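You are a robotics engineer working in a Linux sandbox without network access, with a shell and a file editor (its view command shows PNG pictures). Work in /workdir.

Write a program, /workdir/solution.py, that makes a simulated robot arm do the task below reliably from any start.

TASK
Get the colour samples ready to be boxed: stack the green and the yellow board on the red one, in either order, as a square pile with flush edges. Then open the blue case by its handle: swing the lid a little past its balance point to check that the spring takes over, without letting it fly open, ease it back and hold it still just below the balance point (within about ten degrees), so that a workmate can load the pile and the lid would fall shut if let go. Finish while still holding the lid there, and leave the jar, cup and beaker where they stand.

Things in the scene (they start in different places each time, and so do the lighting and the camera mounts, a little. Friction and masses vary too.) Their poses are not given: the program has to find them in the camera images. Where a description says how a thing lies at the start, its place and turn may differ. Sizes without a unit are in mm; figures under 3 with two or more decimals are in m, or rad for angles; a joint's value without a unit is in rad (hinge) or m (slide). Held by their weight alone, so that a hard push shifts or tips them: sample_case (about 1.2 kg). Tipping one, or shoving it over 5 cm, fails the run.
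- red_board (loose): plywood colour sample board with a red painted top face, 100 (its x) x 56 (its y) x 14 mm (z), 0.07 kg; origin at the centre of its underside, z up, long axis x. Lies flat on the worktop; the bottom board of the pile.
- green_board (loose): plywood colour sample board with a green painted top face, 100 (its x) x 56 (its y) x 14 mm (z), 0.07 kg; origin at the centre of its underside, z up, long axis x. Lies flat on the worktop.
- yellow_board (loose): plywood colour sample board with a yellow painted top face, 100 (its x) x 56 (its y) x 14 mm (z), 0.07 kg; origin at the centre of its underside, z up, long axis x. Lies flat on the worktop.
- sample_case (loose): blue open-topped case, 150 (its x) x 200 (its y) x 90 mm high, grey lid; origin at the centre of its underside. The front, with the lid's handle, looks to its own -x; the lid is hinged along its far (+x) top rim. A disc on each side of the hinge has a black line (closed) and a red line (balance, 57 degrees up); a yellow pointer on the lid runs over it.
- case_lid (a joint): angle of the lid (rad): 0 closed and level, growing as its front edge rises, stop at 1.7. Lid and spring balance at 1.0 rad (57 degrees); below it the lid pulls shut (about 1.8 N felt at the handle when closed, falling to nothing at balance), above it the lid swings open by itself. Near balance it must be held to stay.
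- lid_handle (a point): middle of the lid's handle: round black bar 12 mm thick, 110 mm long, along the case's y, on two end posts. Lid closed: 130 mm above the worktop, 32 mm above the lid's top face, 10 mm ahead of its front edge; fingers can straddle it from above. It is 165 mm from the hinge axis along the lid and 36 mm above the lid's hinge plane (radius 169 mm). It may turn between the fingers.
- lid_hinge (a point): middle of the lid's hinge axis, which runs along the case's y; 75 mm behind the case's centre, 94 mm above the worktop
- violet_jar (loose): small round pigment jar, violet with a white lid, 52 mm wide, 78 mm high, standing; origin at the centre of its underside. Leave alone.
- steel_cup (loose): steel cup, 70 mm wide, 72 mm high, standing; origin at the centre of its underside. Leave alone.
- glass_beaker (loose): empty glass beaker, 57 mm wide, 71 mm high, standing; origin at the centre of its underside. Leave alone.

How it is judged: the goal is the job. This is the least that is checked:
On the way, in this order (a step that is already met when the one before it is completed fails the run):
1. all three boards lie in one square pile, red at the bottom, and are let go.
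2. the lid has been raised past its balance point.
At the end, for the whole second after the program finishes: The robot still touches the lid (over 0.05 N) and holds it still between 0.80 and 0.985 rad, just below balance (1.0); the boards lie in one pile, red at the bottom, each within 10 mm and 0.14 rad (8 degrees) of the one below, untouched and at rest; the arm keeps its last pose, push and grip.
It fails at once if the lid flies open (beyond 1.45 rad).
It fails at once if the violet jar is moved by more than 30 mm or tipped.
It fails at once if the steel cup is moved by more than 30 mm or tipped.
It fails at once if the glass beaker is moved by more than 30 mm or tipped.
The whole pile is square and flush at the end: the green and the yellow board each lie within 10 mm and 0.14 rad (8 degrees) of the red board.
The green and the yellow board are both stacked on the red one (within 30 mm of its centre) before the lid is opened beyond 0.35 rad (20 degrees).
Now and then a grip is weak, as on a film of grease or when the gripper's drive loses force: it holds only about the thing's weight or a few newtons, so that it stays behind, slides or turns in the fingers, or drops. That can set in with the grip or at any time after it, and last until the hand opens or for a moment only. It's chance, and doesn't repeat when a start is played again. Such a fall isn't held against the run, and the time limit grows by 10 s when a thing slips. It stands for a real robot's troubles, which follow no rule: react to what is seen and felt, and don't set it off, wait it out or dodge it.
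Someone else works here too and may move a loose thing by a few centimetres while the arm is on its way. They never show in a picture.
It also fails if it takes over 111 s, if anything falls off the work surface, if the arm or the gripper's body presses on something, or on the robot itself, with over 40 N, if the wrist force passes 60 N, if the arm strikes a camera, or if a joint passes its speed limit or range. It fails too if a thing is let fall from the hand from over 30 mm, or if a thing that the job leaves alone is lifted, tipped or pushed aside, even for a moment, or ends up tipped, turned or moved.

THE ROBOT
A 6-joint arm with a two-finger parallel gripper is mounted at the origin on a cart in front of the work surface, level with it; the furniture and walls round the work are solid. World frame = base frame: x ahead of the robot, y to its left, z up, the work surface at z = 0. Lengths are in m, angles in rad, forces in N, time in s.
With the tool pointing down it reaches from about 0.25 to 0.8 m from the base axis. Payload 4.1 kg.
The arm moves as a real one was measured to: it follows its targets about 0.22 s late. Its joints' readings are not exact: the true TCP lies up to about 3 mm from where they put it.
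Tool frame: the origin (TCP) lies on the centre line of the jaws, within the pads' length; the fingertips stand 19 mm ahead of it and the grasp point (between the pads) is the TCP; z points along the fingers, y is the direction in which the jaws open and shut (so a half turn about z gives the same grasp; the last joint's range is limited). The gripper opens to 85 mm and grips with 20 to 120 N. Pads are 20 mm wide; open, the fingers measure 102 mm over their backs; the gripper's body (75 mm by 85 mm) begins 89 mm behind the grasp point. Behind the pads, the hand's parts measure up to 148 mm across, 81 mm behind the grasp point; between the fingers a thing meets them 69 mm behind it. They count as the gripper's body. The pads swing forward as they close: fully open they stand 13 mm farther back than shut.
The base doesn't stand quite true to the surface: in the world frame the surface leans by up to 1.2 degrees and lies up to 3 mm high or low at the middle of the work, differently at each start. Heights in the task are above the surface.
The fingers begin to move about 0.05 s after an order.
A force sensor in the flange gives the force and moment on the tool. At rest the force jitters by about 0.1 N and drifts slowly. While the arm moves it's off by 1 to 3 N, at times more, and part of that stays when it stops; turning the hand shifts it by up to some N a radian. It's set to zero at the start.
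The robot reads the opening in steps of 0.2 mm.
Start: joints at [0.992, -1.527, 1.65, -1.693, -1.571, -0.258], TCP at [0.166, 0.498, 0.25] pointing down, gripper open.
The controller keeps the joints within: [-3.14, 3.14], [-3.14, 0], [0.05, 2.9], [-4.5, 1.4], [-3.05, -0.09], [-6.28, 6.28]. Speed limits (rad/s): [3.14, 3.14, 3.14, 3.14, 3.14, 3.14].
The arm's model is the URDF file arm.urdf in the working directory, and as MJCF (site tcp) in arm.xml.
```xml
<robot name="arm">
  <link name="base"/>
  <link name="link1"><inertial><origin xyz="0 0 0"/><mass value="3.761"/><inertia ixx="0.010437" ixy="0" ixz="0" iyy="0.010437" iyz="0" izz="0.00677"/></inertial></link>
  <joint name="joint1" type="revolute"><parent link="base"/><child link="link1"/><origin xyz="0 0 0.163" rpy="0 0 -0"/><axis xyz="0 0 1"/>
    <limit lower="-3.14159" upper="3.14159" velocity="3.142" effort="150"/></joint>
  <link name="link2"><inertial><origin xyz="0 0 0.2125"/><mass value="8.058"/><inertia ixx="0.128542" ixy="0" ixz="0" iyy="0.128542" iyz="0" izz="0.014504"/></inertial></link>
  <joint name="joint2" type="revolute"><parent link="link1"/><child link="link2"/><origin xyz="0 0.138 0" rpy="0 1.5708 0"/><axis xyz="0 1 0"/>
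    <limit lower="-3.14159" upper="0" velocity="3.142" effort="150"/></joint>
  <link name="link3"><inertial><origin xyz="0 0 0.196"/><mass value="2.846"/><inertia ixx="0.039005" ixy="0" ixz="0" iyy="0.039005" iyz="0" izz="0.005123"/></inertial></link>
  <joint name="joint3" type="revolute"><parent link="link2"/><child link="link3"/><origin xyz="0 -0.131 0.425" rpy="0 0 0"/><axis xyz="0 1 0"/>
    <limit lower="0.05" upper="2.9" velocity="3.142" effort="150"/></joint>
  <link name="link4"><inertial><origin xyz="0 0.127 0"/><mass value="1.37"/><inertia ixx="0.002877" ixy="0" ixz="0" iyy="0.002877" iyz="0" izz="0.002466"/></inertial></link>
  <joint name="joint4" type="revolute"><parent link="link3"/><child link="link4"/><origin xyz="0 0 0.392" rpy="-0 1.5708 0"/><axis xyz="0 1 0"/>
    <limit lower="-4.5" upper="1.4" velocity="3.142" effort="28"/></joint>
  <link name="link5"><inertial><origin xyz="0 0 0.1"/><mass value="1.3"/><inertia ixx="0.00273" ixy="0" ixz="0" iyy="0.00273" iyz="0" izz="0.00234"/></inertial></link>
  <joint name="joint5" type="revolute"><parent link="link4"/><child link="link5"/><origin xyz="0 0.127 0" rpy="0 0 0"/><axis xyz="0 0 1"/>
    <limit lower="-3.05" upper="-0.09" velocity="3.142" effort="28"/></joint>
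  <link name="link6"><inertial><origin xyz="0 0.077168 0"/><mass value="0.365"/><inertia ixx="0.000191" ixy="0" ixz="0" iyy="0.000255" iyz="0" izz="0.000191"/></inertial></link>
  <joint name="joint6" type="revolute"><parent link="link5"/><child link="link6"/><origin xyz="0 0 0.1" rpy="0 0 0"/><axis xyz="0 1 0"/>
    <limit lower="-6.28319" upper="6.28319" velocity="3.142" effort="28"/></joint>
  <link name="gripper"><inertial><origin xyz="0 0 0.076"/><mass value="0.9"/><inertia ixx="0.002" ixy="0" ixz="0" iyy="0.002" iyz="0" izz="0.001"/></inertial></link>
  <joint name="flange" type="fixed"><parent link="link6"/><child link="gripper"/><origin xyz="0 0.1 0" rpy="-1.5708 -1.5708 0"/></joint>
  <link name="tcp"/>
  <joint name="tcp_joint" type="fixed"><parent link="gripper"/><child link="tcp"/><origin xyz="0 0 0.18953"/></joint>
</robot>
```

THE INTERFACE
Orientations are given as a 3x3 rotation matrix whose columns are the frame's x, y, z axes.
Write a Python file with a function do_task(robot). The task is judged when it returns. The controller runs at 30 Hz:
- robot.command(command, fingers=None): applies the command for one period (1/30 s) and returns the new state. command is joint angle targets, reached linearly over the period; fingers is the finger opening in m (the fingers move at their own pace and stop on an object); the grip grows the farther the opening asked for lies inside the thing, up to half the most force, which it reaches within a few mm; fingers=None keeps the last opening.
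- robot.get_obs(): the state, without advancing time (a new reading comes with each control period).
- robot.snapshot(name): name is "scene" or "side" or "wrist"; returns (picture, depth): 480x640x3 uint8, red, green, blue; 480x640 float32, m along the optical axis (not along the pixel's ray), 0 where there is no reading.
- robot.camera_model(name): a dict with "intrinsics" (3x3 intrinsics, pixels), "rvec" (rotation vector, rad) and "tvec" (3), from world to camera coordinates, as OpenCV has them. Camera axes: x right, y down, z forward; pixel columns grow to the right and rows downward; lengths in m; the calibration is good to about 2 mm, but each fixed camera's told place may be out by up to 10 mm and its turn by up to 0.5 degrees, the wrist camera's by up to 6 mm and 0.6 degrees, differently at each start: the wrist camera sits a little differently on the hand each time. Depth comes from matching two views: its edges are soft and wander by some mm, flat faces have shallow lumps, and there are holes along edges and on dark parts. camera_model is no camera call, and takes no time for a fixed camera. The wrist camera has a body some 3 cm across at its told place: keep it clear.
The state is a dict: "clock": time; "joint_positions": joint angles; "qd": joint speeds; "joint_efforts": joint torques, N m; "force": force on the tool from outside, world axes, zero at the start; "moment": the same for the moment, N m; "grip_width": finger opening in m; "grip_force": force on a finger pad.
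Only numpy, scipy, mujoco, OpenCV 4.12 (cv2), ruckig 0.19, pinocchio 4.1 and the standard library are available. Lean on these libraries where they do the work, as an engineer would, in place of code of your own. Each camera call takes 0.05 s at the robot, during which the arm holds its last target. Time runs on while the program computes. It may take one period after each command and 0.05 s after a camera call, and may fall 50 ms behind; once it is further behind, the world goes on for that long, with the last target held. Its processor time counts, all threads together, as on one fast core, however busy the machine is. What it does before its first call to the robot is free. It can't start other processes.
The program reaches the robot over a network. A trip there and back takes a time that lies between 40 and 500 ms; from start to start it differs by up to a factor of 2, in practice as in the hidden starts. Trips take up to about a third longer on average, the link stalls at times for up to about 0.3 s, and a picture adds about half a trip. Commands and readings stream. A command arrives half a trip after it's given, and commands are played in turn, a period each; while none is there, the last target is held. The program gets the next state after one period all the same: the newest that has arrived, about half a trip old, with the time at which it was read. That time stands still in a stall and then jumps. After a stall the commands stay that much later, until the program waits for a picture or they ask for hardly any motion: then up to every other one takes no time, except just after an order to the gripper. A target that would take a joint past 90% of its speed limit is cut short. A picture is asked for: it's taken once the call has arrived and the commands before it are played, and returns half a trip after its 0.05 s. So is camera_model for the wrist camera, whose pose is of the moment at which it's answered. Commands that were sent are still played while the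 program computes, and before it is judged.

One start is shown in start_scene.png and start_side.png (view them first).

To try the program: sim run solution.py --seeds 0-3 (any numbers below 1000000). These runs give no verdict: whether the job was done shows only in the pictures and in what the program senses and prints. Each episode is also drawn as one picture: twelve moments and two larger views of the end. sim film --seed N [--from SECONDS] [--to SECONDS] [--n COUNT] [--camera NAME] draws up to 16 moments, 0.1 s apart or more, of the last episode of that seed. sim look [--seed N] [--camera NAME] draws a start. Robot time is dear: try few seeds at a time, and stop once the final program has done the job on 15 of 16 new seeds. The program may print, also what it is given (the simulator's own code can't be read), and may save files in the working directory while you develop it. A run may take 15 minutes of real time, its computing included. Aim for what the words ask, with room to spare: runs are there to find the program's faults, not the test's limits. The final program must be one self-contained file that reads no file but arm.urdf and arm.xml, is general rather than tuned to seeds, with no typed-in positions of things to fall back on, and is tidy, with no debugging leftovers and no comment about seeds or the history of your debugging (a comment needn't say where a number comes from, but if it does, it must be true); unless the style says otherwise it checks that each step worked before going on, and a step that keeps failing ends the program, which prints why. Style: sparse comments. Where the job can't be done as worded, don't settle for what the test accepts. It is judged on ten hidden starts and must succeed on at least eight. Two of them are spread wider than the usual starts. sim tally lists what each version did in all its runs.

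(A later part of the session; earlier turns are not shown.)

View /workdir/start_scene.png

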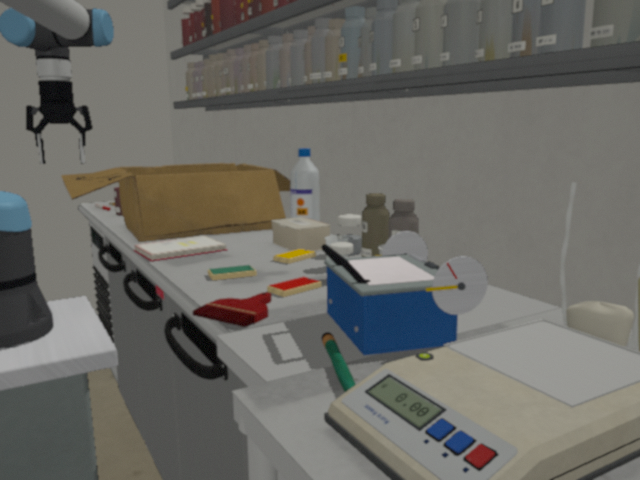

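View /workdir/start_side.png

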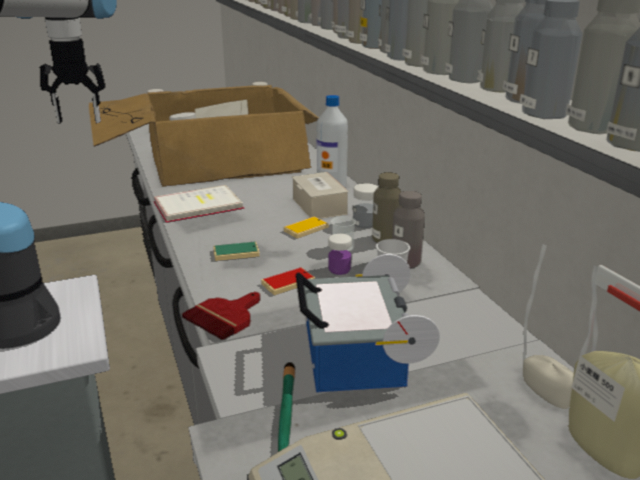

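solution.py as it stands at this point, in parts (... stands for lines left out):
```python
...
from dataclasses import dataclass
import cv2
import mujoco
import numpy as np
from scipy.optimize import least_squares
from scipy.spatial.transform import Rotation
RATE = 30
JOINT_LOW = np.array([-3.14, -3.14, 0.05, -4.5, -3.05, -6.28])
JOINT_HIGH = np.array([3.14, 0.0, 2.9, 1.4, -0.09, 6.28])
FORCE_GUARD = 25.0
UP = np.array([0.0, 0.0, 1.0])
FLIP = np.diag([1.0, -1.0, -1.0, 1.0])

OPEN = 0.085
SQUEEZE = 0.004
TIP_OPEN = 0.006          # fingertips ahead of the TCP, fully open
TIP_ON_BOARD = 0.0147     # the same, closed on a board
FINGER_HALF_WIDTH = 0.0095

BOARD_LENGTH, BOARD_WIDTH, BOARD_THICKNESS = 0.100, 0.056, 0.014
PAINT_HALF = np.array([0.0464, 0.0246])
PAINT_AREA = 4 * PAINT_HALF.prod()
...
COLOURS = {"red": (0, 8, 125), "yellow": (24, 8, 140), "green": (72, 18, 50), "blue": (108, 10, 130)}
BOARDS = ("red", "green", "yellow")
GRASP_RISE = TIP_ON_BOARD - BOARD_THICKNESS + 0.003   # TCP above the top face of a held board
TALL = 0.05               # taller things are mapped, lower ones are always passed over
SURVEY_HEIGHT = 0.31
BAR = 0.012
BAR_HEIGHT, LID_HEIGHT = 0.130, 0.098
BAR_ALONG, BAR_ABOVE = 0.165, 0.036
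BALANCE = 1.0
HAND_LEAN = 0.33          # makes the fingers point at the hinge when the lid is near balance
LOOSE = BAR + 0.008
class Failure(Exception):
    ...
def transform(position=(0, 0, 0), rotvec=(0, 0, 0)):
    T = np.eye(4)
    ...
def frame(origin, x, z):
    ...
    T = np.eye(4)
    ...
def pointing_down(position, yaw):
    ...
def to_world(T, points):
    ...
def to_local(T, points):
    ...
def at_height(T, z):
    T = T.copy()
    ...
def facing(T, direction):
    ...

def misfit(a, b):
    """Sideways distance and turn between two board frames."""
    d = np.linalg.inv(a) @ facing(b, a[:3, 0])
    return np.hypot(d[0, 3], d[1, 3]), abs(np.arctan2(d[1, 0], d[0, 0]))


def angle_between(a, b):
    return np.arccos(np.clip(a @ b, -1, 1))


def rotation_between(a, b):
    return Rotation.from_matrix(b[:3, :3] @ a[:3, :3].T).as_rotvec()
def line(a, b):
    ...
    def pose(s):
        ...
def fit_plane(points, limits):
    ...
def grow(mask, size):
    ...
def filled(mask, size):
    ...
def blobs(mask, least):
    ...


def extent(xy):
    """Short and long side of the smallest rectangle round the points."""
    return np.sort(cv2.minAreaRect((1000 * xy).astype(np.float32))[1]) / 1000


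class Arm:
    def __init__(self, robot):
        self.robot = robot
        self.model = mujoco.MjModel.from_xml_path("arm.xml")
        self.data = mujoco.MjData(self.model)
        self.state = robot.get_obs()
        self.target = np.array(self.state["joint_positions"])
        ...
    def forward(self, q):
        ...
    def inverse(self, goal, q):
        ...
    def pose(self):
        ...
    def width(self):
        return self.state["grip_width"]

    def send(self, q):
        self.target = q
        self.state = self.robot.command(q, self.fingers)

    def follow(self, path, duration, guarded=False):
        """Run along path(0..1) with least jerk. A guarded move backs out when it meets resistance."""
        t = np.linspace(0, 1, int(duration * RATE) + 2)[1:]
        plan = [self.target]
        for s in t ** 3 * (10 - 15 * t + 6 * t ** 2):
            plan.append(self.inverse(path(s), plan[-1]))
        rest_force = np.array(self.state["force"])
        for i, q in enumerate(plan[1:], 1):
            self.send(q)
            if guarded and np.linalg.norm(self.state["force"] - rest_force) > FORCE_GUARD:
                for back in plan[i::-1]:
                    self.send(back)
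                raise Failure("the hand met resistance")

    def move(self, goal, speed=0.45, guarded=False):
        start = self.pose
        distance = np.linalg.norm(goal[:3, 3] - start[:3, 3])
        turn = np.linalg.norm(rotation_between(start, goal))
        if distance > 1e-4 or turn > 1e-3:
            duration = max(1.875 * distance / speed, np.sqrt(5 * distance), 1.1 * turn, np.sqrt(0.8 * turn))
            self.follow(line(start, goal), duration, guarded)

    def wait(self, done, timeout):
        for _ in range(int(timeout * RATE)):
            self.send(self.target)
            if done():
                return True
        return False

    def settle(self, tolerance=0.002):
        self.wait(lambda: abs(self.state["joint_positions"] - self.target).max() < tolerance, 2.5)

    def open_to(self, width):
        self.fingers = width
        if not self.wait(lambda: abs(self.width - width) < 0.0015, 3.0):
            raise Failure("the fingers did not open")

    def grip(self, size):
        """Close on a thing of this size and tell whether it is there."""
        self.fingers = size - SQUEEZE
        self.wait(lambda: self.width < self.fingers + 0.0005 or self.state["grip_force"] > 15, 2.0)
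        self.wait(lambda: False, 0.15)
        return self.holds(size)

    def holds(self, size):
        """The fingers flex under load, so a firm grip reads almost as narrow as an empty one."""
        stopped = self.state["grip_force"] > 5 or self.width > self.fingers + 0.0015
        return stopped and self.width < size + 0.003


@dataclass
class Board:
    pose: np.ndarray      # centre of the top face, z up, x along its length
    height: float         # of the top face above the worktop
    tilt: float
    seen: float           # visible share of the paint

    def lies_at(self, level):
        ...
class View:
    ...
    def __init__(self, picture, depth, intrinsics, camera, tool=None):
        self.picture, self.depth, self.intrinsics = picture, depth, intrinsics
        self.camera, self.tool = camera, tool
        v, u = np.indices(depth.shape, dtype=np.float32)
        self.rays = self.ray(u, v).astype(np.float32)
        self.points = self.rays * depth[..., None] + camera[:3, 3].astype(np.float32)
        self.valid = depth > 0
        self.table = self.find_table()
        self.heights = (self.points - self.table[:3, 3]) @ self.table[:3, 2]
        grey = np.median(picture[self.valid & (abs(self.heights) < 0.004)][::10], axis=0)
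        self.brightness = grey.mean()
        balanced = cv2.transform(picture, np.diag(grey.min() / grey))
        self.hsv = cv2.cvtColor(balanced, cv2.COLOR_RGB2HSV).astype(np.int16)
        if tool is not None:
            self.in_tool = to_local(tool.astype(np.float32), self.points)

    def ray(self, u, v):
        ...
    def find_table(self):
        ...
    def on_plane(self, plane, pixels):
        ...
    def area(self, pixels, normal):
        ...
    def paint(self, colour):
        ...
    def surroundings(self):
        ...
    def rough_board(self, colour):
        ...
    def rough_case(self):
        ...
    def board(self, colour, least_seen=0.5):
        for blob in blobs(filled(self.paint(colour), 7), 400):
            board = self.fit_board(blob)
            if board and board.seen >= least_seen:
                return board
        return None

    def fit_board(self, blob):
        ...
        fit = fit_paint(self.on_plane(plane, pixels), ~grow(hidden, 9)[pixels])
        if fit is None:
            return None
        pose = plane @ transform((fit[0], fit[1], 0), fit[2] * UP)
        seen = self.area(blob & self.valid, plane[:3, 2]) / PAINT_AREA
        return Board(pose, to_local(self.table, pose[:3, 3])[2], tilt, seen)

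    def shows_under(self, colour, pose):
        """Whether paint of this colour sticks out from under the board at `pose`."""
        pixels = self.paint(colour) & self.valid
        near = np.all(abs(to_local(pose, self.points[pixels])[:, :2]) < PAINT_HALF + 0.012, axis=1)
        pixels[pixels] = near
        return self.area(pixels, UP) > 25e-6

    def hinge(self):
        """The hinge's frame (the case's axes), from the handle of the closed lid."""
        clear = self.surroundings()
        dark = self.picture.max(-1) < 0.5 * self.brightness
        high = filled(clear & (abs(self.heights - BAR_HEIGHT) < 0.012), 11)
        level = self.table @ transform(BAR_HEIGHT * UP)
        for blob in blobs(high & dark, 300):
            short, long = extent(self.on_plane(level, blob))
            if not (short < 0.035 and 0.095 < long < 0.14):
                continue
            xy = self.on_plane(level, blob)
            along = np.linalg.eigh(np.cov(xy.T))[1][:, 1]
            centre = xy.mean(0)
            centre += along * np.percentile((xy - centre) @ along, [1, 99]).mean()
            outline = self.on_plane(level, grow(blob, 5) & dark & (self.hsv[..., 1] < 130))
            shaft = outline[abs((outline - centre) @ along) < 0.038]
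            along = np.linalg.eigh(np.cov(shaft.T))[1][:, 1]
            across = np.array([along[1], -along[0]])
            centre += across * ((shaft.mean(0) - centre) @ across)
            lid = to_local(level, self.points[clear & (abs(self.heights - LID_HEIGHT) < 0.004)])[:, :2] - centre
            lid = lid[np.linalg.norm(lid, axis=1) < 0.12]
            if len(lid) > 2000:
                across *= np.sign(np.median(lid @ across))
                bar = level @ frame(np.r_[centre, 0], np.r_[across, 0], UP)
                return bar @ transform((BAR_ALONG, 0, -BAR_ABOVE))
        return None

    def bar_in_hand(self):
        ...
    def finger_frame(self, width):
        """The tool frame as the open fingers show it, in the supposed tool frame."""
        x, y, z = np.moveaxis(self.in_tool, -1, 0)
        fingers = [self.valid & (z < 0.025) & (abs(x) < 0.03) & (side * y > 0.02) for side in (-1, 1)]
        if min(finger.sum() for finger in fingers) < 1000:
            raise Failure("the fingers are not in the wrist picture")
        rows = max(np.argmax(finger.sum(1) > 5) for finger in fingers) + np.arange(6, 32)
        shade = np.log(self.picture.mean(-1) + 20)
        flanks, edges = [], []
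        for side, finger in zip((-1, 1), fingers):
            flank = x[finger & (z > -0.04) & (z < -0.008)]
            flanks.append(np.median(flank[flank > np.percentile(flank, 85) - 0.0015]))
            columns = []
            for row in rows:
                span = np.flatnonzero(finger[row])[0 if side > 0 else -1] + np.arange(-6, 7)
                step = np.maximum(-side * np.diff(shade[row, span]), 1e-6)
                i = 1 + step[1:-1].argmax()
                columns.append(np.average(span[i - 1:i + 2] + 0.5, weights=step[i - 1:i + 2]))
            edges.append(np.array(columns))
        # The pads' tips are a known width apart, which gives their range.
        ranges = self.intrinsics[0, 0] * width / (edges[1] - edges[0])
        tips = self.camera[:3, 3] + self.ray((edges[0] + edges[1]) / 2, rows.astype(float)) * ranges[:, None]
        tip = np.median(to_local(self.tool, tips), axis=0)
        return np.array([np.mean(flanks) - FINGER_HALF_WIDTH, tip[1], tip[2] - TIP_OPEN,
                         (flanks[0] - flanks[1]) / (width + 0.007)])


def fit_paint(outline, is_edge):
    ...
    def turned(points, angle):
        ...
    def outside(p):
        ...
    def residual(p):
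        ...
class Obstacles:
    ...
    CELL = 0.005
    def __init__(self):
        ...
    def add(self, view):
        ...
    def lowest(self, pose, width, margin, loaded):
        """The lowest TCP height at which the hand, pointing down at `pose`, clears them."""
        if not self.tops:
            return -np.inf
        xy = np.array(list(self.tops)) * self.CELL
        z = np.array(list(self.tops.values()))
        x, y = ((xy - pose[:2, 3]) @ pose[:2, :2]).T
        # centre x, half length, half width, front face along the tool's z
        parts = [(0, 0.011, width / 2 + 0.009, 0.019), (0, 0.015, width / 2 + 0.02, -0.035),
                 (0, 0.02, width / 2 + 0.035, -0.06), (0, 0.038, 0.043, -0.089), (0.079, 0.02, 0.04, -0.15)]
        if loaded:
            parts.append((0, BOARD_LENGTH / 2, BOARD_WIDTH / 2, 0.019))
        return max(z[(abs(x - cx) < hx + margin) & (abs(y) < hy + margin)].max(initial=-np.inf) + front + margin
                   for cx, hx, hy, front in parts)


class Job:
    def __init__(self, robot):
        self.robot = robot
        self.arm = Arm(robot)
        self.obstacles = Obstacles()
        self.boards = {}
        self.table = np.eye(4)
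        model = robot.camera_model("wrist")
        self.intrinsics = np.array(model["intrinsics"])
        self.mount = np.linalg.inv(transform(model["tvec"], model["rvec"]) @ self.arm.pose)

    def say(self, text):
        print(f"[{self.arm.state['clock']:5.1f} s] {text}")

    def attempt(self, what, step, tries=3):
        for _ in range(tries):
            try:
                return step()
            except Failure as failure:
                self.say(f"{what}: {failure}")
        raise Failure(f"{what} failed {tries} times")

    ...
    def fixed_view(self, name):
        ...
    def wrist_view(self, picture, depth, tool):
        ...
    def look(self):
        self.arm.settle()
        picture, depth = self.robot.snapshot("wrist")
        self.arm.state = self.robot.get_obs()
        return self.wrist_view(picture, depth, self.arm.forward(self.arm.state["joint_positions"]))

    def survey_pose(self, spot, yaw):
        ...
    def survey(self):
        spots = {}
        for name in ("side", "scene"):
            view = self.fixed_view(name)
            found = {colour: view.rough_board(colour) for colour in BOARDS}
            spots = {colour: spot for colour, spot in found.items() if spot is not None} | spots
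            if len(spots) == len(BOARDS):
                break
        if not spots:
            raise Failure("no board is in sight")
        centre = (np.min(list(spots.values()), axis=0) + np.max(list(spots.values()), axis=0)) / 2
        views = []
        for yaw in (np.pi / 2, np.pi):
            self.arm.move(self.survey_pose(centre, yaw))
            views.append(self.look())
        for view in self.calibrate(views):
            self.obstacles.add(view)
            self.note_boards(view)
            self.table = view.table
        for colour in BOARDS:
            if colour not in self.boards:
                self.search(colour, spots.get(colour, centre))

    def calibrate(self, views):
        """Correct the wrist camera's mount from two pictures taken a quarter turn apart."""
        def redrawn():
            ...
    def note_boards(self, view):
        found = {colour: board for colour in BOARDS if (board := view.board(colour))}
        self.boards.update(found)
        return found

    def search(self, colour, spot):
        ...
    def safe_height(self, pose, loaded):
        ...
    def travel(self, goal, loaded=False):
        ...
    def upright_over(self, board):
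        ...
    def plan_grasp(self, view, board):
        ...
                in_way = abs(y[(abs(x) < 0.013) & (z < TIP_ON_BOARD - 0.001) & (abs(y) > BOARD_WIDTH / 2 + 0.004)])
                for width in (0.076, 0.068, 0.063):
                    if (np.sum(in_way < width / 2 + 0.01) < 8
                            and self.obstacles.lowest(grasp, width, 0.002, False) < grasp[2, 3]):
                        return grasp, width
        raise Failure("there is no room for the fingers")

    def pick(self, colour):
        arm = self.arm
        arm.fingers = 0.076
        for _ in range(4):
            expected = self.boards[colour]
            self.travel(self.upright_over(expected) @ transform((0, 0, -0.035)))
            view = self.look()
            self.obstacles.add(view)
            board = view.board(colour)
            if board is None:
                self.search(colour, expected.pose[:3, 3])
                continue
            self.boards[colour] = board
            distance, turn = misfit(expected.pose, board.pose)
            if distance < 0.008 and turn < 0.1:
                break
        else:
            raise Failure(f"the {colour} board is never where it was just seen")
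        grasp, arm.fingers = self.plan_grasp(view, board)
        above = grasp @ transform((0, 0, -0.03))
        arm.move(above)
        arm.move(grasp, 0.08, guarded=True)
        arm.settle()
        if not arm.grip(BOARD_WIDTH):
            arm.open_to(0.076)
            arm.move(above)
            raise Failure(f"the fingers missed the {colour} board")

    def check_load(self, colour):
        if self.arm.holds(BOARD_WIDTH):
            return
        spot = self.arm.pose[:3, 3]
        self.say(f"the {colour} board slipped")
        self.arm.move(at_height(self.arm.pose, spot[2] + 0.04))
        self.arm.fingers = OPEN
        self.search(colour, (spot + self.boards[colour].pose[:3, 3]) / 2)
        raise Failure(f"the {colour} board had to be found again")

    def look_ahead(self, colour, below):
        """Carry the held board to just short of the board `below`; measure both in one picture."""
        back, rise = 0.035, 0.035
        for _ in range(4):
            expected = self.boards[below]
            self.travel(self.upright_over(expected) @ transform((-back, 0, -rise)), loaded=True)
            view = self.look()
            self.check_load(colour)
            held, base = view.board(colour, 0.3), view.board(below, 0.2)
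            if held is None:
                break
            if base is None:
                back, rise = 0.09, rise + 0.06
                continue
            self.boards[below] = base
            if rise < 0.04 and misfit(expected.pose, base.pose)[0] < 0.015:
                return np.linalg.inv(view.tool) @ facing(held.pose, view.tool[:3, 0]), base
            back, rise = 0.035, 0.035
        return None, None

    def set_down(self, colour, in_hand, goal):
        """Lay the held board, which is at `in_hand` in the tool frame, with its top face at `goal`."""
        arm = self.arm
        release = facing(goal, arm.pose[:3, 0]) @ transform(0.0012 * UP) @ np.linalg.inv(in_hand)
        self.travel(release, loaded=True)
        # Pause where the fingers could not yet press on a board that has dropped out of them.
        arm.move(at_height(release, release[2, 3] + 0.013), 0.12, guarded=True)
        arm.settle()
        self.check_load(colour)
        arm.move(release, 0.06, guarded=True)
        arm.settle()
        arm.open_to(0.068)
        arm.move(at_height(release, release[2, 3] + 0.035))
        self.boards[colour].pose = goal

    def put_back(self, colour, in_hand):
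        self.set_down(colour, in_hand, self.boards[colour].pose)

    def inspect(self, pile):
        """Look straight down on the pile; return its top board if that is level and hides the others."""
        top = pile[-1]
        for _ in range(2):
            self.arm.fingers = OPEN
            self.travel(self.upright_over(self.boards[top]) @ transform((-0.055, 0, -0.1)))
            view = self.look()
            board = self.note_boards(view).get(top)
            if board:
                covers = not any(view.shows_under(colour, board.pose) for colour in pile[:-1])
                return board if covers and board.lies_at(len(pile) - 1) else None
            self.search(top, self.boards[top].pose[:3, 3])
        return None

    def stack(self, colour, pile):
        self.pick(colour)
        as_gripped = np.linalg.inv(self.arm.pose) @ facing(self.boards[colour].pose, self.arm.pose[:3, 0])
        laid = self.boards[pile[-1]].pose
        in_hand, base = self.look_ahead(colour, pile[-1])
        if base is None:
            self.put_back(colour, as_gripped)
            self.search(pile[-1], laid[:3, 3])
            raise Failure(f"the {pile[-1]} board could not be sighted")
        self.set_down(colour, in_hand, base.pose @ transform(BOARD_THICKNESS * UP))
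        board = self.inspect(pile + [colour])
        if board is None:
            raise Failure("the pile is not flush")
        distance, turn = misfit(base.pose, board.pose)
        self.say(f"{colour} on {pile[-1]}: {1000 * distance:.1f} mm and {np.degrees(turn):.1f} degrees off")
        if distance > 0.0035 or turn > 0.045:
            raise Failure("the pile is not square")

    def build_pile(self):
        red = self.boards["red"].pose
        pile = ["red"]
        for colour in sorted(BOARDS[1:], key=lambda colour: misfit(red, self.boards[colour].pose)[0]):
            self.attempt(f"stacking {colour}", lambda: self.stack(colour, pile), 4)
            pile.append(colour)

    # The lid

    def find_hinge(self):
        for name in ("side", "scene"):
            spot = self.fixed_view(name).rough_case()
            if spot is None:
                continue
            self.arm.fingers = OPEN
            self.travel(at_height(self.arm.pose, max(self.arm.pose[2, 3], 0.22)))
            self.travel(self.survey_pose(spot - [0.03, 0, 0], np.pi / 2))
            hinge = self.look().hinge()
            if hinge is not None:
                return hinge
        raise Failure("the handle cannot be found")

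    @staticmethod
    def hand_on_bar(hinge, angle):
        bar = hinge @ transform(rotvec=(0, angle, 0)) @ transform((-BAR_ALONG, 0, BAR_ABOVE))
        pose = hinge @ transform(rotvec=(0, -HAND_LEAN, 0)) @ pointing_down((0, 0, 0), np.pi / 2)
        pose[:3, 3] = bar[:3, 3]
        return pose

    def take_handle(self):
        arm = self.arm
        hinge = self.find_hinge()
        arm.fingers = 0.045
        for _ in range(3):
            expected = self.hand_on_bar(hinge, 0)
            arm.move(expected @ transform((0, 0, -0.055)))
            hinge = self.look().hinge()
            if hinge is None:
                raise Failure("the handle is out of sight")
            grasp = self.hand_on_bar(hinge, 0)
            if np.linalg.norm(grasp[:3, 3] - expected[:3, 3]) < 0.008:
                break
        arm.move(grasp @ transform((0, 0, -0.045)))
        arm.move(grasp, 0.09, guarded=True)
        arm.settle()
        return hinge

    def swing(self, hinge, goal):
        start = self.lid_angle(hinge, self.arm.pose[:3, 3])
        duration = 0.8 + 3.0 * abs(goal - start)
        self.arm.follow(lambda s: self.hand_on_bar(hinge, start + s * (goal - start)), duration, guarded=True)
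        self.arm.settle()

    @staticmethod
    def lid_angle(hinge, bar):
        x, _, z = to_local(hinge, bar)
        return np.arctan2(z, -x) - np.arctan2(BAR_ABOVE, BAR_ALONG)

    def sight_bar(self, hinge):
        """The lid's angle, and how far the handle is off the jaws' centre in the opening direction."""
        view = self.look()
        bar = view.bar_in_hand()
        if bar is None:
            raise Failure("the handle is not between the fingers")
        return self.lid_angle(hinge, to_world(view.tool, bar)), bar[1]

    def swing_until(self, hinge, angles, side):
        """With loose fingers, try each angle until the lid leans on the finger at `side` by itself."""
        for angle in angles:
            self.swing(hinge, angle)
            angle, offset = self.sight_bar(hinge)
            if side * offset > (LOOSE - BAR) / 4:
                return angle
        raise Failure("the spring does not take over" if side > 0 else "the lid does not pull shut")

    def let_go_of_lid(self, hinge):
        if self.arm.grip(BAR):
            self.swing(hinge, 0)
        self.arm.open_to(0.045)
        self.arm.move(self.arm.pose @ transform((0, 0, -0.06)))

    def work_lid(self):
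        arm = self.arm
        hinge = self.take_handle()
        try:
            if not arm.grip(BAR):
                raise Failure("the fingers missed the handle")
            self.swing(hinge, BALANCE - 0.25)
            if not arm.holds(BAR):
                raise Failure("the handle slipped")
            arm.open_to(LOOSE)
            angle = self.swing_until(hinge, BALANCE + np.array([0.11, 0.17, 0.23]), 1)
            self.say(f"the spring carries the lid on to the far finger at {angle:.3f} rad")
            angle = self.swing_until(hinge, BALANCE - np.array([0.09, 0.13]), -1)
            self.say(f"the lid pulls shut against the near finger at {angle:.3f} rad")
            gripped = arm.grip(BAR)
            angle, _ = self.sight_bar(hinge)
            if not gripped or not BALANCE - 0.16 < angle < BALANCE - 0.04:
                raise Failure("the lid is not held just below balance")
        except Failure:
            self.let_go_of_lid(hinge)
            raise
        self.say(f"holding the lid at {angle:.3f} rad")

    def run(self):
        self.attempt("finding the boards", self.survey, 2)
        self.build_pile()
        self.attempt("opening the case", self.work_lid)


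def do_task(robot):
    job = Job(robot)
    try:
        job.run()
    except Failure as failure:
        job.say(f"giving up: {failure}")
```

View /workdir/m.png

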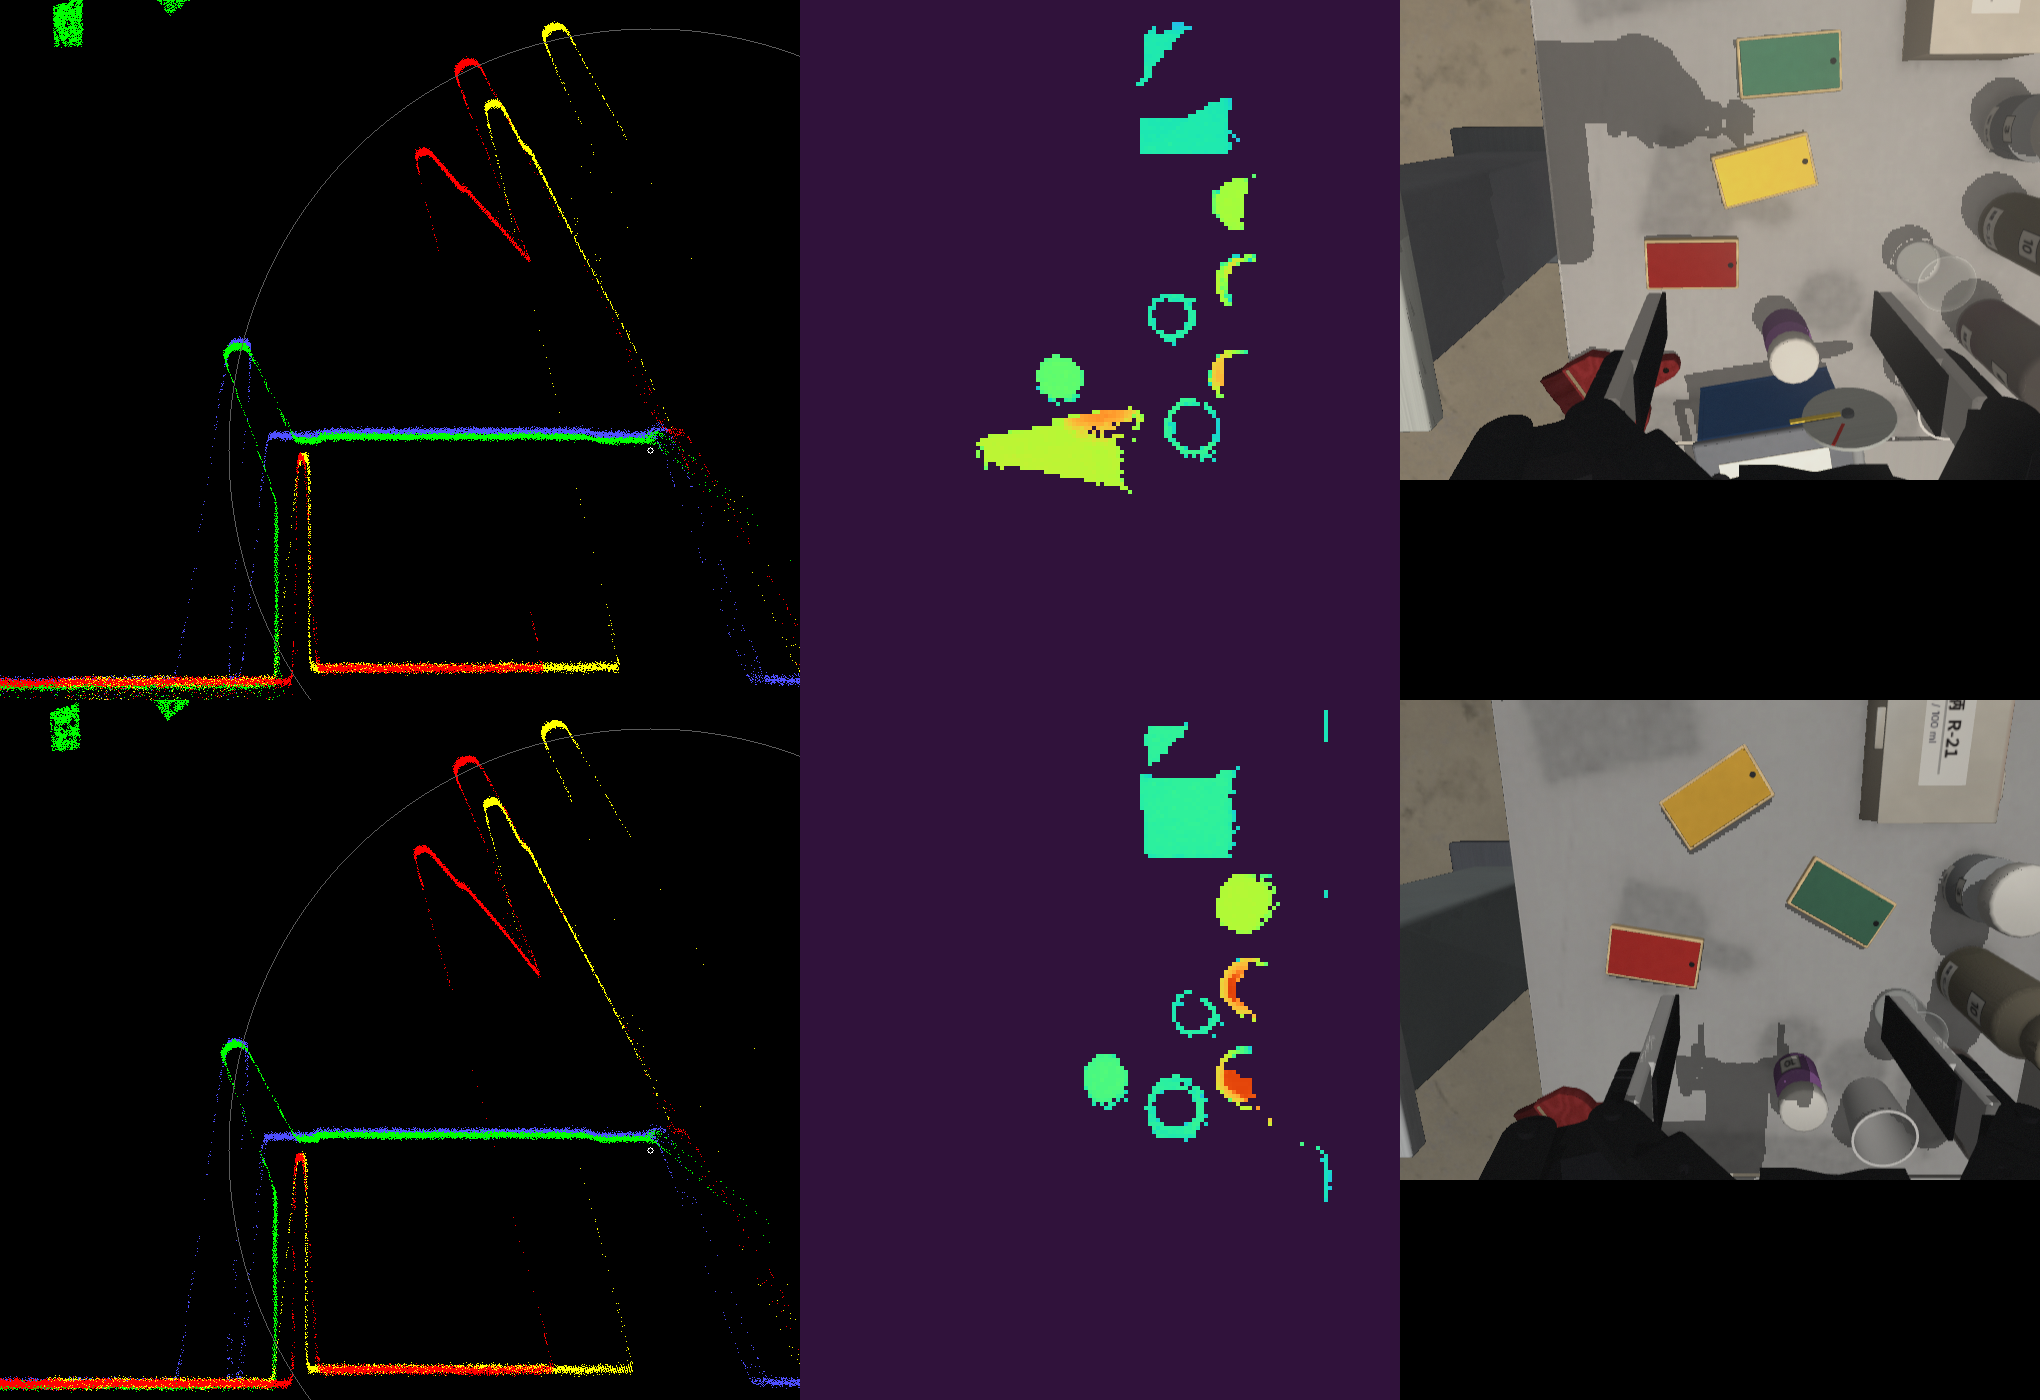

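```bash
cd /workdir; python - <<'E'
s=open('solution.py').read()
def rep(a,b,n=1):
    global s
    assert s.count(a)>=1,a
    s=s.replace(a,b)
def between(a,b,new):
    global s
    i=s.index(a);j=s.index(b,i);s=s[:i]+new+s[j:]
rep("SQUEEZE = 0.004","SQUEEZE = 0.003")
rep('''def angle_between''','''def is_square(a, b):
    distance, turn = misfit(a, b)
    return distance < 0.0035 and turn < 0.045


def angle_between''')
between("    def follow(self","    def move(self",'''    def follow(self, path, duration, guarded=False):
        """Run along path(0..1) with least jerk. A guarded move comes to rest, or backs out of resistance."""
        t = np.linspace(0, 1, int(duration * RATE) + 2)[1:]
        plan = [self.target]
        for s in t ** 3 * (10 - 15 * t + 6 * t ** 2):
            plan.append(self.inverse(path(s), plan[-1]))
        rest_force = np.array(self.state["force"])

        def resisted():
            return guarded and np.linalg.norm(self.state["force"] - rest_force) > FORCE_GUARD

        for i in range(1, len(plan)):
            self.send(plan[i])
            if resisted():
                break
        if guarded and not resisted():
            self.wait(lambda: self.arrived() or resisted(), 2.5)
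        if resisted():
            for q in plan[i::-1]:
                self.send(q)
            raise Failure("the hand met resistance")

''')
between("    def settle(self","    def open_to",'''    def arrived(self):
        return abs(self.state["joint_positions"] - self.target).max() < 0.002

''')
between("    def grip(self","@dataclass",'''    def grip(self, size):
        """Close on a thing of this size and tell whether it is held firmly."""
        self.fingers = size - SQUEEZE
        self.wait(lambda: self.width < self.fingers + 0.0004 or self.state["grip_force"] > FIRM, 2.0)
        self.wait(lambda: False, 0.15)
        return self.state["grip_force"] > FIRM and self.width < size + 0.003

    def holds(self):
        """The fingers flex under load, so a firm grip reads almost as narrow as an empty one."""
        return self.state["grip_force"] > 5 or self.width > self.fingers + 0.0015


''')
rep("SQUEEZE = 0.003\n","SQUEEZE = 0.003\nFIRM = 12.0               # least force of a sound grip\n")
rep('''        grey = np.median(picture[self.valid & (abs(self.heights) < 0.004)][::10], axis=0)
        self.brightness = grey.mean()
''','''        worktop = picture[self.valid & (abs(self.heights) < 0.004)][::10]
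        grey = np.median(worktop, axis=0)
        self.brightness = np.percentile(worktop, 70)
''')
rep('''            if board and board.seen >= least_seen:''','''            if board and board.seen >= least_seen and (colour != "red" or board.lies_at(0)):''')
between("    def shows_under","    def hinge",'''    def shows_under(self, colour, level, pose):
        """Whether the paint of the board at `level` sticks out from under the board at `pose`."""
        pixels = self.paint(colour) & self.valid & (abs(self.heights - (level + 1) * BOARD_THICKNESS) < 0.005)
        pixels[pixels] = np.all(abs(to_local(pose, self.points[pixels])[:, :2]) < PAINT_HALF + 0.012, axis=1)
        return self.area(pixels, UP) > 25e-6

''')
rep('''            short, long = extent(self.on_plane(level, blob))
            if not (short < 0.035 and 0.095 < long < 0.14):
                continue
            xy = self.on_plane(level, blob)
''','''            xy = self.on_plane(level, blob)
            short, long = extent(xy)
            if not (short < 0.045 and 0.095 < long < 0.14):
                continue
''')
rep('''"""The tool frame as the open fingers show it, in the supposed tool frame."""''','''"""Shift and roll of the tool frame that the open fingers show, against the supposed one."""''')
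rep("width / 2 + 0.02, -0.035","width / 2 + 0.017, -0.035");rep("width / 2 + 0.035, -0.06)","width / 2 + 0.035, -0.07)")
rep('''        self.boards = {}
''','''        self.boards = {}          # as last seen
        self.homes = {}           # where each last lay on the worktop
        self.pile = ["red"]
        self.pile_top = None
        self.in_hand = None       # the held board in the tool frame
        self.hinge = None
        self.swung = 0.0
''')
rep('''        self.arm.settle()
        picture''','''        self.arm.wait(self.arm.arrived, 2.5)
        picture''')
rep("if (board := view.board(colour))}","if (board := view.board(colour)) and board.height < 0.07}")
between("    def pick(self","def do_task",'''    def pick(self, colour):
        arm = self.arm
        arm.fingers = 0.076
        for _ in range(4):
            expected = self.boards[colour]
            self.travel(self.upright_over(expected) @ transform((0, 0, -0.035)))
            view = self.look()
            board = view.board(colour)
            if board is None:
                self.search(colour, expected.pose[:3, 3])
                continue
            self.boards[colour] = board
            distance, turn = misfit(expected.pose, board.pose)
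            if distance < 0.008 and turn < 0.1:
                break
        else:
            raise Failure(f"the {colour} board is never where it was just seen")
        if board.lies_at(0):
            self.homes[colour] = board.pose
            self.obstacles.add(view)
        grasp, arm.fingers = self.plan_grasp(view, board)
        width = arm.fingers
        above = grasp @ transform((0, 0, -0.03))
        arm.move(above)
        arm.wait(lambda: abs(arm.width - width) < 0.002, 2.0)
        arm.move(grasp, 0.08, guarded=True)
        if not arm.grip(BOARD_WIDTH):
            arm.open_to(width)
            arm.move(above)
            raise Failure(f"no firm grip on the {colour} board")
        self.in_hand = np.linalg.inv(grasp) @ facing(board.pose, grasp[:3, 0])

    def look_loaded(self, colour):
        """Look, and note how the board now sits in the hand; if it is gone, find it again."""
        arm = self.arm
        view = self.look()
        if not arm.holds():
            self.in_hand = None
            spot = arm.pose[:3, 3]
            arm.move(at_height(arm.pose, spot[2] + 0.04))
            arm.fingers = OPEN
            self.search(colour, (spot + self.boards[colour].pose[:3, 3]) / 2)
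            raise Failure(f"the {colour} board slipped out of the fingers")
        held = view.board(colour, 0.3)
        if held is None:
            raise Failure(f"the {colour} board cannot be made out in the hand")
        self.in_hand = np.linalg.inv(view.tool) @ facing(held.pose, view.tool[:3, 0])
        return view

    def look_ahead(self, colour, below):
        """Carry the held board to just short of the board `below`, where it leaves that one's end in view."""
        close, wide = (-0.035, 0, -0.035), (-0.09, 0, -0.1)
        offset = close
        for _ in range(4):
            expected = self.boards[below]
            self.travel(self.upright_over(expected) @ transform(offset), loaded=True)
            base = self.look_loaded(colour).board(below, 0.2)
            if base is None and offset == wide:
                break
            if base is not None:
                self.boards[below] = base
                if offset == close and misfit(expected.pose, base.pose)[0] < 0.015:
                    return base
            offset = wide if base is None else close
        return None

    def set_down(self, colour, goal):
        """Lay the held board level, with its top face at `goal`."""
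        arm = self.arm
        goal = facing(frame(goal[:3, 3], goal[:3, 0], self.table[:3, 2]), arm.pose[:3, 0])

        def hand(gap):
            return goal @ transform(gap * UP) @ np.linalg.inv(self.in_hand)

        if self.obstacles.lowest(hand(0), 0.066, 0, False) > hand(0)[2, 3]:
            raise Failure("there is no room for the hand")
        self.travel(hand(0.014), loaded=True)
        # A last look from where the fingers cannot yet press on a board that has slid or dropped.
        arm.move(hand(0.014), 0.12)
        self.look_loaded(colour)
        arm.move(hand(0.0015), 0.06, guarded=True)
        arm.open_to(0.066)
        self.in_hand = None
        self.boards[colour].pose = goal
        arm.move(at_height(arm.pose, arm.pose[2, 3] + 0.035))

    def inspect(self, pile):
        """Look straight down on the pile; return its top board if that is level and hides the others."""
        top = pile[-1]
        for _ in range(2):
            self.travel(self.upright_over(self.boards[top]) @ transform((-0.055, 0, -0.1)))
            view = self.look()
            board = self.note_boards(view).get(top)
            if board:
                covers = not any(view.shows_under(colour, level, board.pose) for level, colour in enumerate(pile[:-1]))
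                return board if covers and board.lies_at(len(pile) - 1) else None
            self.search(top, self.boards[top].pose[:3, 3])
        return None

    def stack(self, colour):
        below = self.pile[-1]
        if self.in_hand is None:
            self.pick(colour)
        base = self.look_ahead(colour, below)
        if base is None or below != "red" and not (base.lies_at(1) and is_square(self.pile_top, base.pose)):
            self.set_down(colour, self.homes[colour])
            if board := self.inspect(self.pile):
                self.pile_top = board.pose
            elif below != "red":
                self.pile.pop()
            raise Failure(f"the {below} board was not where it had been left")
        self.set_down(colour, base.pose @ transform(BOARD_THICKNESS * UP))
        board = self.inspect(self.pile + [colour])
        if board is None or not is_square(base.pose, board.pose):
            raise Failure(f"the {colour} board does not lie flush")
        self.pile.append(colour)
        self.pile_top = board.pose
        distance, turn = misfit(base.pose, board.pose)
        self.say(f"{colour} lies on {below}, {1000 * distance:.1f} mm and {np.degrees(turn):.1f} degrees off")

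    def build_pile(self):
        self.homes = {colour: board.pose for colour, board in self.boards.items()}
        order = sorted(BOARDS, key=lambda colour: misfit(self.homes["red"], self.homes[colour])[0])
        while len(self.pile) < len(order):
            self.stack(order[len(self.pile)])

    # The lid

    def find_hinge(self):
        for name, offset in (("side", (-0.03, -0.03, 0)), ("scene", (0, -0.07, 0))):
            spot = self.fixed_view(name).rough_case()
            if spot is None:
                continue
            self.arm.fingers = OPEN
            self.travel(at_height(self.arm.pose, max(self.arm.pose[2, 3], 0.22)))
            self.travel(self.survey_pose(spot + offset, np.pi / 2))
            hinge = self.look().hinge()
            if hinge is not None:
                return hinge
        raise Failure("the handle cannot be found")

    def hand_on_bar(self, angle):
        bar = self.hinge @ transform(rotvec=(0, angle, 0)) @ transform((-BAR_ALONG, 0, BAR_ABOVE))
        pose = self.hinge @ transform(rotvec=(0, -HAND_LEAN, 0)) @ pointing_down((0, 0, 0), np.pi / 2)
        pose[:3, 3] = bar[:3, 3]
        # The bar rolls along the pad that lifts it; a hand that did not give way would drag the case.
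        return pose @ transform((0, 0, BAR / 2 * (BALANCE / 2 - angle)))

    def reach_handle(self):
        arm = self.arm
        self.hinge, self.swung = self.find_hinge(), 0.0
        arm.fingers = 0.045
        for _ in range(3):
            expected = self.hand_on_bar(0)
            arm.move(expected @ transform((0, 0, -0.055)))
            self.hinge = self.look().hinge()
            if self.hinge is None:
                raise Failure("the handle is out of sight")
            grasp = self.hand_on_bar(0)
            if np.linalg.norm(grasp[:3, 3] - expected[:3, 3]) < 0.008:
                break
        arm.move(grasp @ transform((0, 0, -0.045)))
        arm.move(grasp, 0.09, guarded=True)

    def swing(self, goal):
        start = self.swung
        duration = 0.8 + 3.0 * abs(goal - start)
        self.arm.follow(lambda s: self.hand_on_bar(start + s * (goal - start)), duration, guarded=True)
        self.swung = goal

    def sight_bar(self):
        """The handle in the hinge's frame, and how far it is off the jaws' centre towards the far finger."""
        view = self.look()
        bar = view.bar_in_hand()
        if bar is None:
            raise Failure("the handle is not between the fingers")
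        return to_local(self.hinge, to_world(view.tool, bar)), bar[1]

    def follow_case(self):
        """Allow for the case having slid: the hinge is still at its height, a radius from the handle."""
        (x, _, z), _ = self.sight_bar()
        slide = x + np.sqrt(max(BAR_ALONG ** 2 + BAR_ABOVE ** 2 - z ** 2, 0))
        if abs(slide) > 0.005:
            self.say(f"the case has slid {1000 * slide:.0f} mm")
            self.hinge = self.hinge @ transform((slide, 0, 0))
            self.arm.move(self.hand_on_bar(self.swung), 0.05)

    def swing_until(self, angles, side):
        """With loose fingers, try each angle until the lid leans on the finger at `side` by itself."""
        for angle in angles:
            self.swing(angle)
            bar, offset = self.sight_bar()
            if side * offset > (LOOSE - BAR) / 4:
                return lid_angle(bar)
        raise Failure("the spring does not take over" if side > 0 else "the lid does not pull shut")

    def let_go_of_lid(self):
        self.arm.grip(BAR)
        if self.arm.holds() and self.swung > 0:
            self.swing(0)
        self.arm.open_to(0.045)
        self.arm.move(self.arm.pose @ transform((0, 0, -0.06)))

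    def work_lid(self):
        arm = self.arm
        self.reach_handle()
        try:
            if not arm.grip(BAR):
                raise Failure("no firm grip on the handle")
            self.swing(BALANCE - 0.25)
            if not arm.holds():
                raise Failure("the handle slipped out of the fingers")
            arm.open_to(LOOSE)
            self.follow_case()
            angle = self.swing_until(BALANCE + np.array([0.11, 0.17, 0.23]), 1)
            self.say(f"the spring carries the lid on to the far finger at {angle:.3f} rad")
            angle = self.swing_until(BALANCE - np.array([0.09, 0.13]), -1)
            self.say(f"the lid pulls shut against the near finger at {angle:.3f} rad")
            if not arm.grip(BAR):
                arm.open_to(LOOSE)
                arm.grip(BAR)
            angle = lid_angle(self.sight_bar()[0])
            if not arm.holds() or not BALANCE - 0.16 < angle < BALANCE - 0.04:
                raise Failure("the lid is not held just below balance")
        except Failure:
            self.let_go_of_lid()
            raise
        self.say(f"holding the lid at {angle:.3f} rad")

    def run(self):
        self.attempt("finding the boards", self.survey, 2)
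        self.attempt("stacking", self.build_pile, 6)
        self.attempt("opening the case", self.work_lid, 3)


''')
rep('''        self.homes = {colour: board.pose for colour, board in self.boards.items()}
        order = sorted(BOARDS, key=lambda colour: misfit(self.homes["red"], self.homes[colour])[0])
        while len(self.pile) < len(order):
            self.stack(order[len(self.pile)])
''','''        while len(self.pile) < len(self.order):
            self.stack(self.order[len(self.pile)])
''')
rep('''                self.search(colour, spots.get(colour, centre))
''','''                self.search(colour, spots.get(colour, centre))
        self.homes = {colour: board.pose for colour, board in self.boards.items()}
        self.order = sorted(BOARDS, key=lambda colour: misfit(self.homes["red"], self.homes[colour])[0])
''')
rep('''        self.pile = ["red"]
''','''        self.order = BOARDS
        self.pile = ["red"]
''')
rep("step, tries=3)","step, tries)")
rep('''class Arm:''','''def lid_angle(bar):
    """From the handle's place in the hinge's frame."""
    return np.arctan2(bar[2], -bar[0]) - np.arctan2(BAR_ABOVE, BAR_ALONG)


class Arm:''')
rep('''        grasp, arm.fingers = self.plan_grasp(view, board)
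        width = arm.fingers
''','''        grasp, width = self.plan_grasp(view, board)
        arm.fingers = width
''')
open('solution.py','w').write(s)
E
cat solution.py tail.py > dev.py; time sim run dev.py --seeds 3-6
```

```text
seed 3: ran (54.31 s, 0.71 s of it while the program computed)
  peaks (forces smoothed over 0.04 s; joint_speed as a share of its limit): {'wrist_N': 10.45, 'joint_speed': 0.5}; upsets: ['green_board was moved 25 mm at 7.7 s']
  printed:
    cal [-0.1 -0.9  4.2] [-0.26  0.23 -0.06]
    [ 21.3 s] green lies on red, 1.0 mm and 0.1 degrees off
    [ 34.3 s] yellow lies on green, 1.0 mm and 0.1 degrees off
    hinge (array([ 619.3, -344.2,   91.6]), np.float64(-3.54), array([-0.0167,  0.0002]))
    hinge (array([ 620.5, -342.6,   90.1]), np.float64(-3.51), array([-0.0157,  0.002 ]))
    bar [ 0.  -4.3  1.9]
    bar [0.  3.7 2.4]
    [ 49.6 s] the spring carries the lid on to the far finger at 1.131 rad
    bar [ 0.  -4.3  1.8]
    [ 51.9 s] the lid pulls shut against the near finger at 0.885 rad
    bar [ 0.  -0.3  1.5]
    [ 52.8 s] holding the lid at 0.909 rad
    d/r_14533_1513.pkl
seed 4: ran (71.62 s, 0.83 s of it while the program computed)
  peaks (forces smoothed over 0.04 s; joint_speed as a share of its limit): {'wrist_N': 12.68, 'joint_speed': 0.54}
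  printed:
    cal [-1.  -1.  -3.1] [-0.13  0.25  0.29]
    [ 19.0 s] stacking: the yellow board slipped out of the fingers
    [ 33.7 s] yellow lies on red, 0.8 mm and 0.0 degrees off
    [ 48.8 s] green lies on yellow, 0.8 mm and 0.0 degrees off
    hinge (array([ 707.8, -275.4,   96.6]), np.float64(-7.05), array([0.0134, 0.0099]))
    hinge (array([ 708.6, -273.8,   95.8]), np.float64(-6.99), array([0.0142, 0.0098]))
    bar [ 0.  -4.1  1.9]
    bar [0.  3.9 2.4]
    [ 66.3 s] the spring carries the lid on to the far finger at 1.132 rad
    bar [ 0.  -4.2  1.9]
    [ 68.9 s] the lid pulls shut against the near finger at 0.886 rad
    bar [ 0.  -0.2  1.5]
    [ 70.1 s] holding the lid at 0.910 rad
    d/r_14554_1514.pkl
seed 5: ran (61.04 s, 0.97 s of it while the program computed)
  peaks (forces smoothed over 0.04 s; joint_speed as a share of its limit): {'wrist_N': 10.44, 'joint_speed': 0.52}
  printed:
    cal [-3.8 -2.3 -0.6] [ 0.04  0.04 -0.34]
    [ 26.4 s] yellow lies on red, 1.1 mm and 0.1 degrees off
    [ 40.4 s] green lies on yellow, 1.1 mm and 0.1 degrees off
    hinge (array([ 644.2, -309.7,   87.2]), np.float64(-17.77), array([ 0.0032, -0.0107]))
    hinge (array([ 646.2, -308.2,   86.9]), np.float64(-17.4), array([ 0.0037, -0.0106]))
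    bar [ 0.  -3.7  1.5]
    bar [0.  4.1 2.3]
    [ 56.1 s] the spring carries the lid on to the far finger at 1.133 rad
    bar [ 0.  -4.1  1.5]
    [ 58.5 s] the lid pulls shut against the near finger at 0.886 rad
    bar [0.  0.1 1.2]
    [ 59.5 s] holding the lid at 0.912 rad
    d/r_14541_1515.pkl
seed 6: ran (73.43 s, 0.98 s of it while the program computed)
  peaks (forces smoothed over 0.04 s; joint_speed as a share of its limit): {'wrist_N': 8.29, 'joint_speed': 0.5}
  printed:
    cal [ 0.3 -2.6  6. ] [-0.18  0.24  0.02]
    [ 19.5 s] stacking: the green board slipped out of the fingers
    [ 34.5 s] green lies on red, 1.2 mm and 0.2 degrees off
    [ 51.6 s] yellow lies on green, 1.1 mm and 0.0 degrees off
    hinge (array([ 646.2, -342.5,   95.6]), np.float64(-12.71), array([0.0167, 0.0031]))
    hinge (array([ 647.2, -340.2,   94.2]), np.float64(-12.4), array([0.0183, 0.0044]))
    bar [ 0.  -4.   2.3]
    bar [0.  4.  2.7]
    [ 68.0 s] the spring carries the lid on to the far finger at 1.133 rad
    bar [ 0.  -4.1  2.3]
    [ 70.7 s] the lid pulls shut against the near finger at 0.886 rad
    bar [ 0.  -0.2  1.9]
    [ 71.9 s] holding the lid at 0.910 rad
    d/r_14556_1512.pkl
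seed 3 drawn, picture: /workdir/pics/film_12_3.png
seed 4 drawn, picture: /workdir/pics/film_12_4.png
seed 5 drawn, picture: /workdir/pics/film_12_5.png
seed 6 drawn, picture: /workdir/pics/film_12_6.png
4 run

real	1m17.874s
user	0m0.026s
sys	0m0.004s
```

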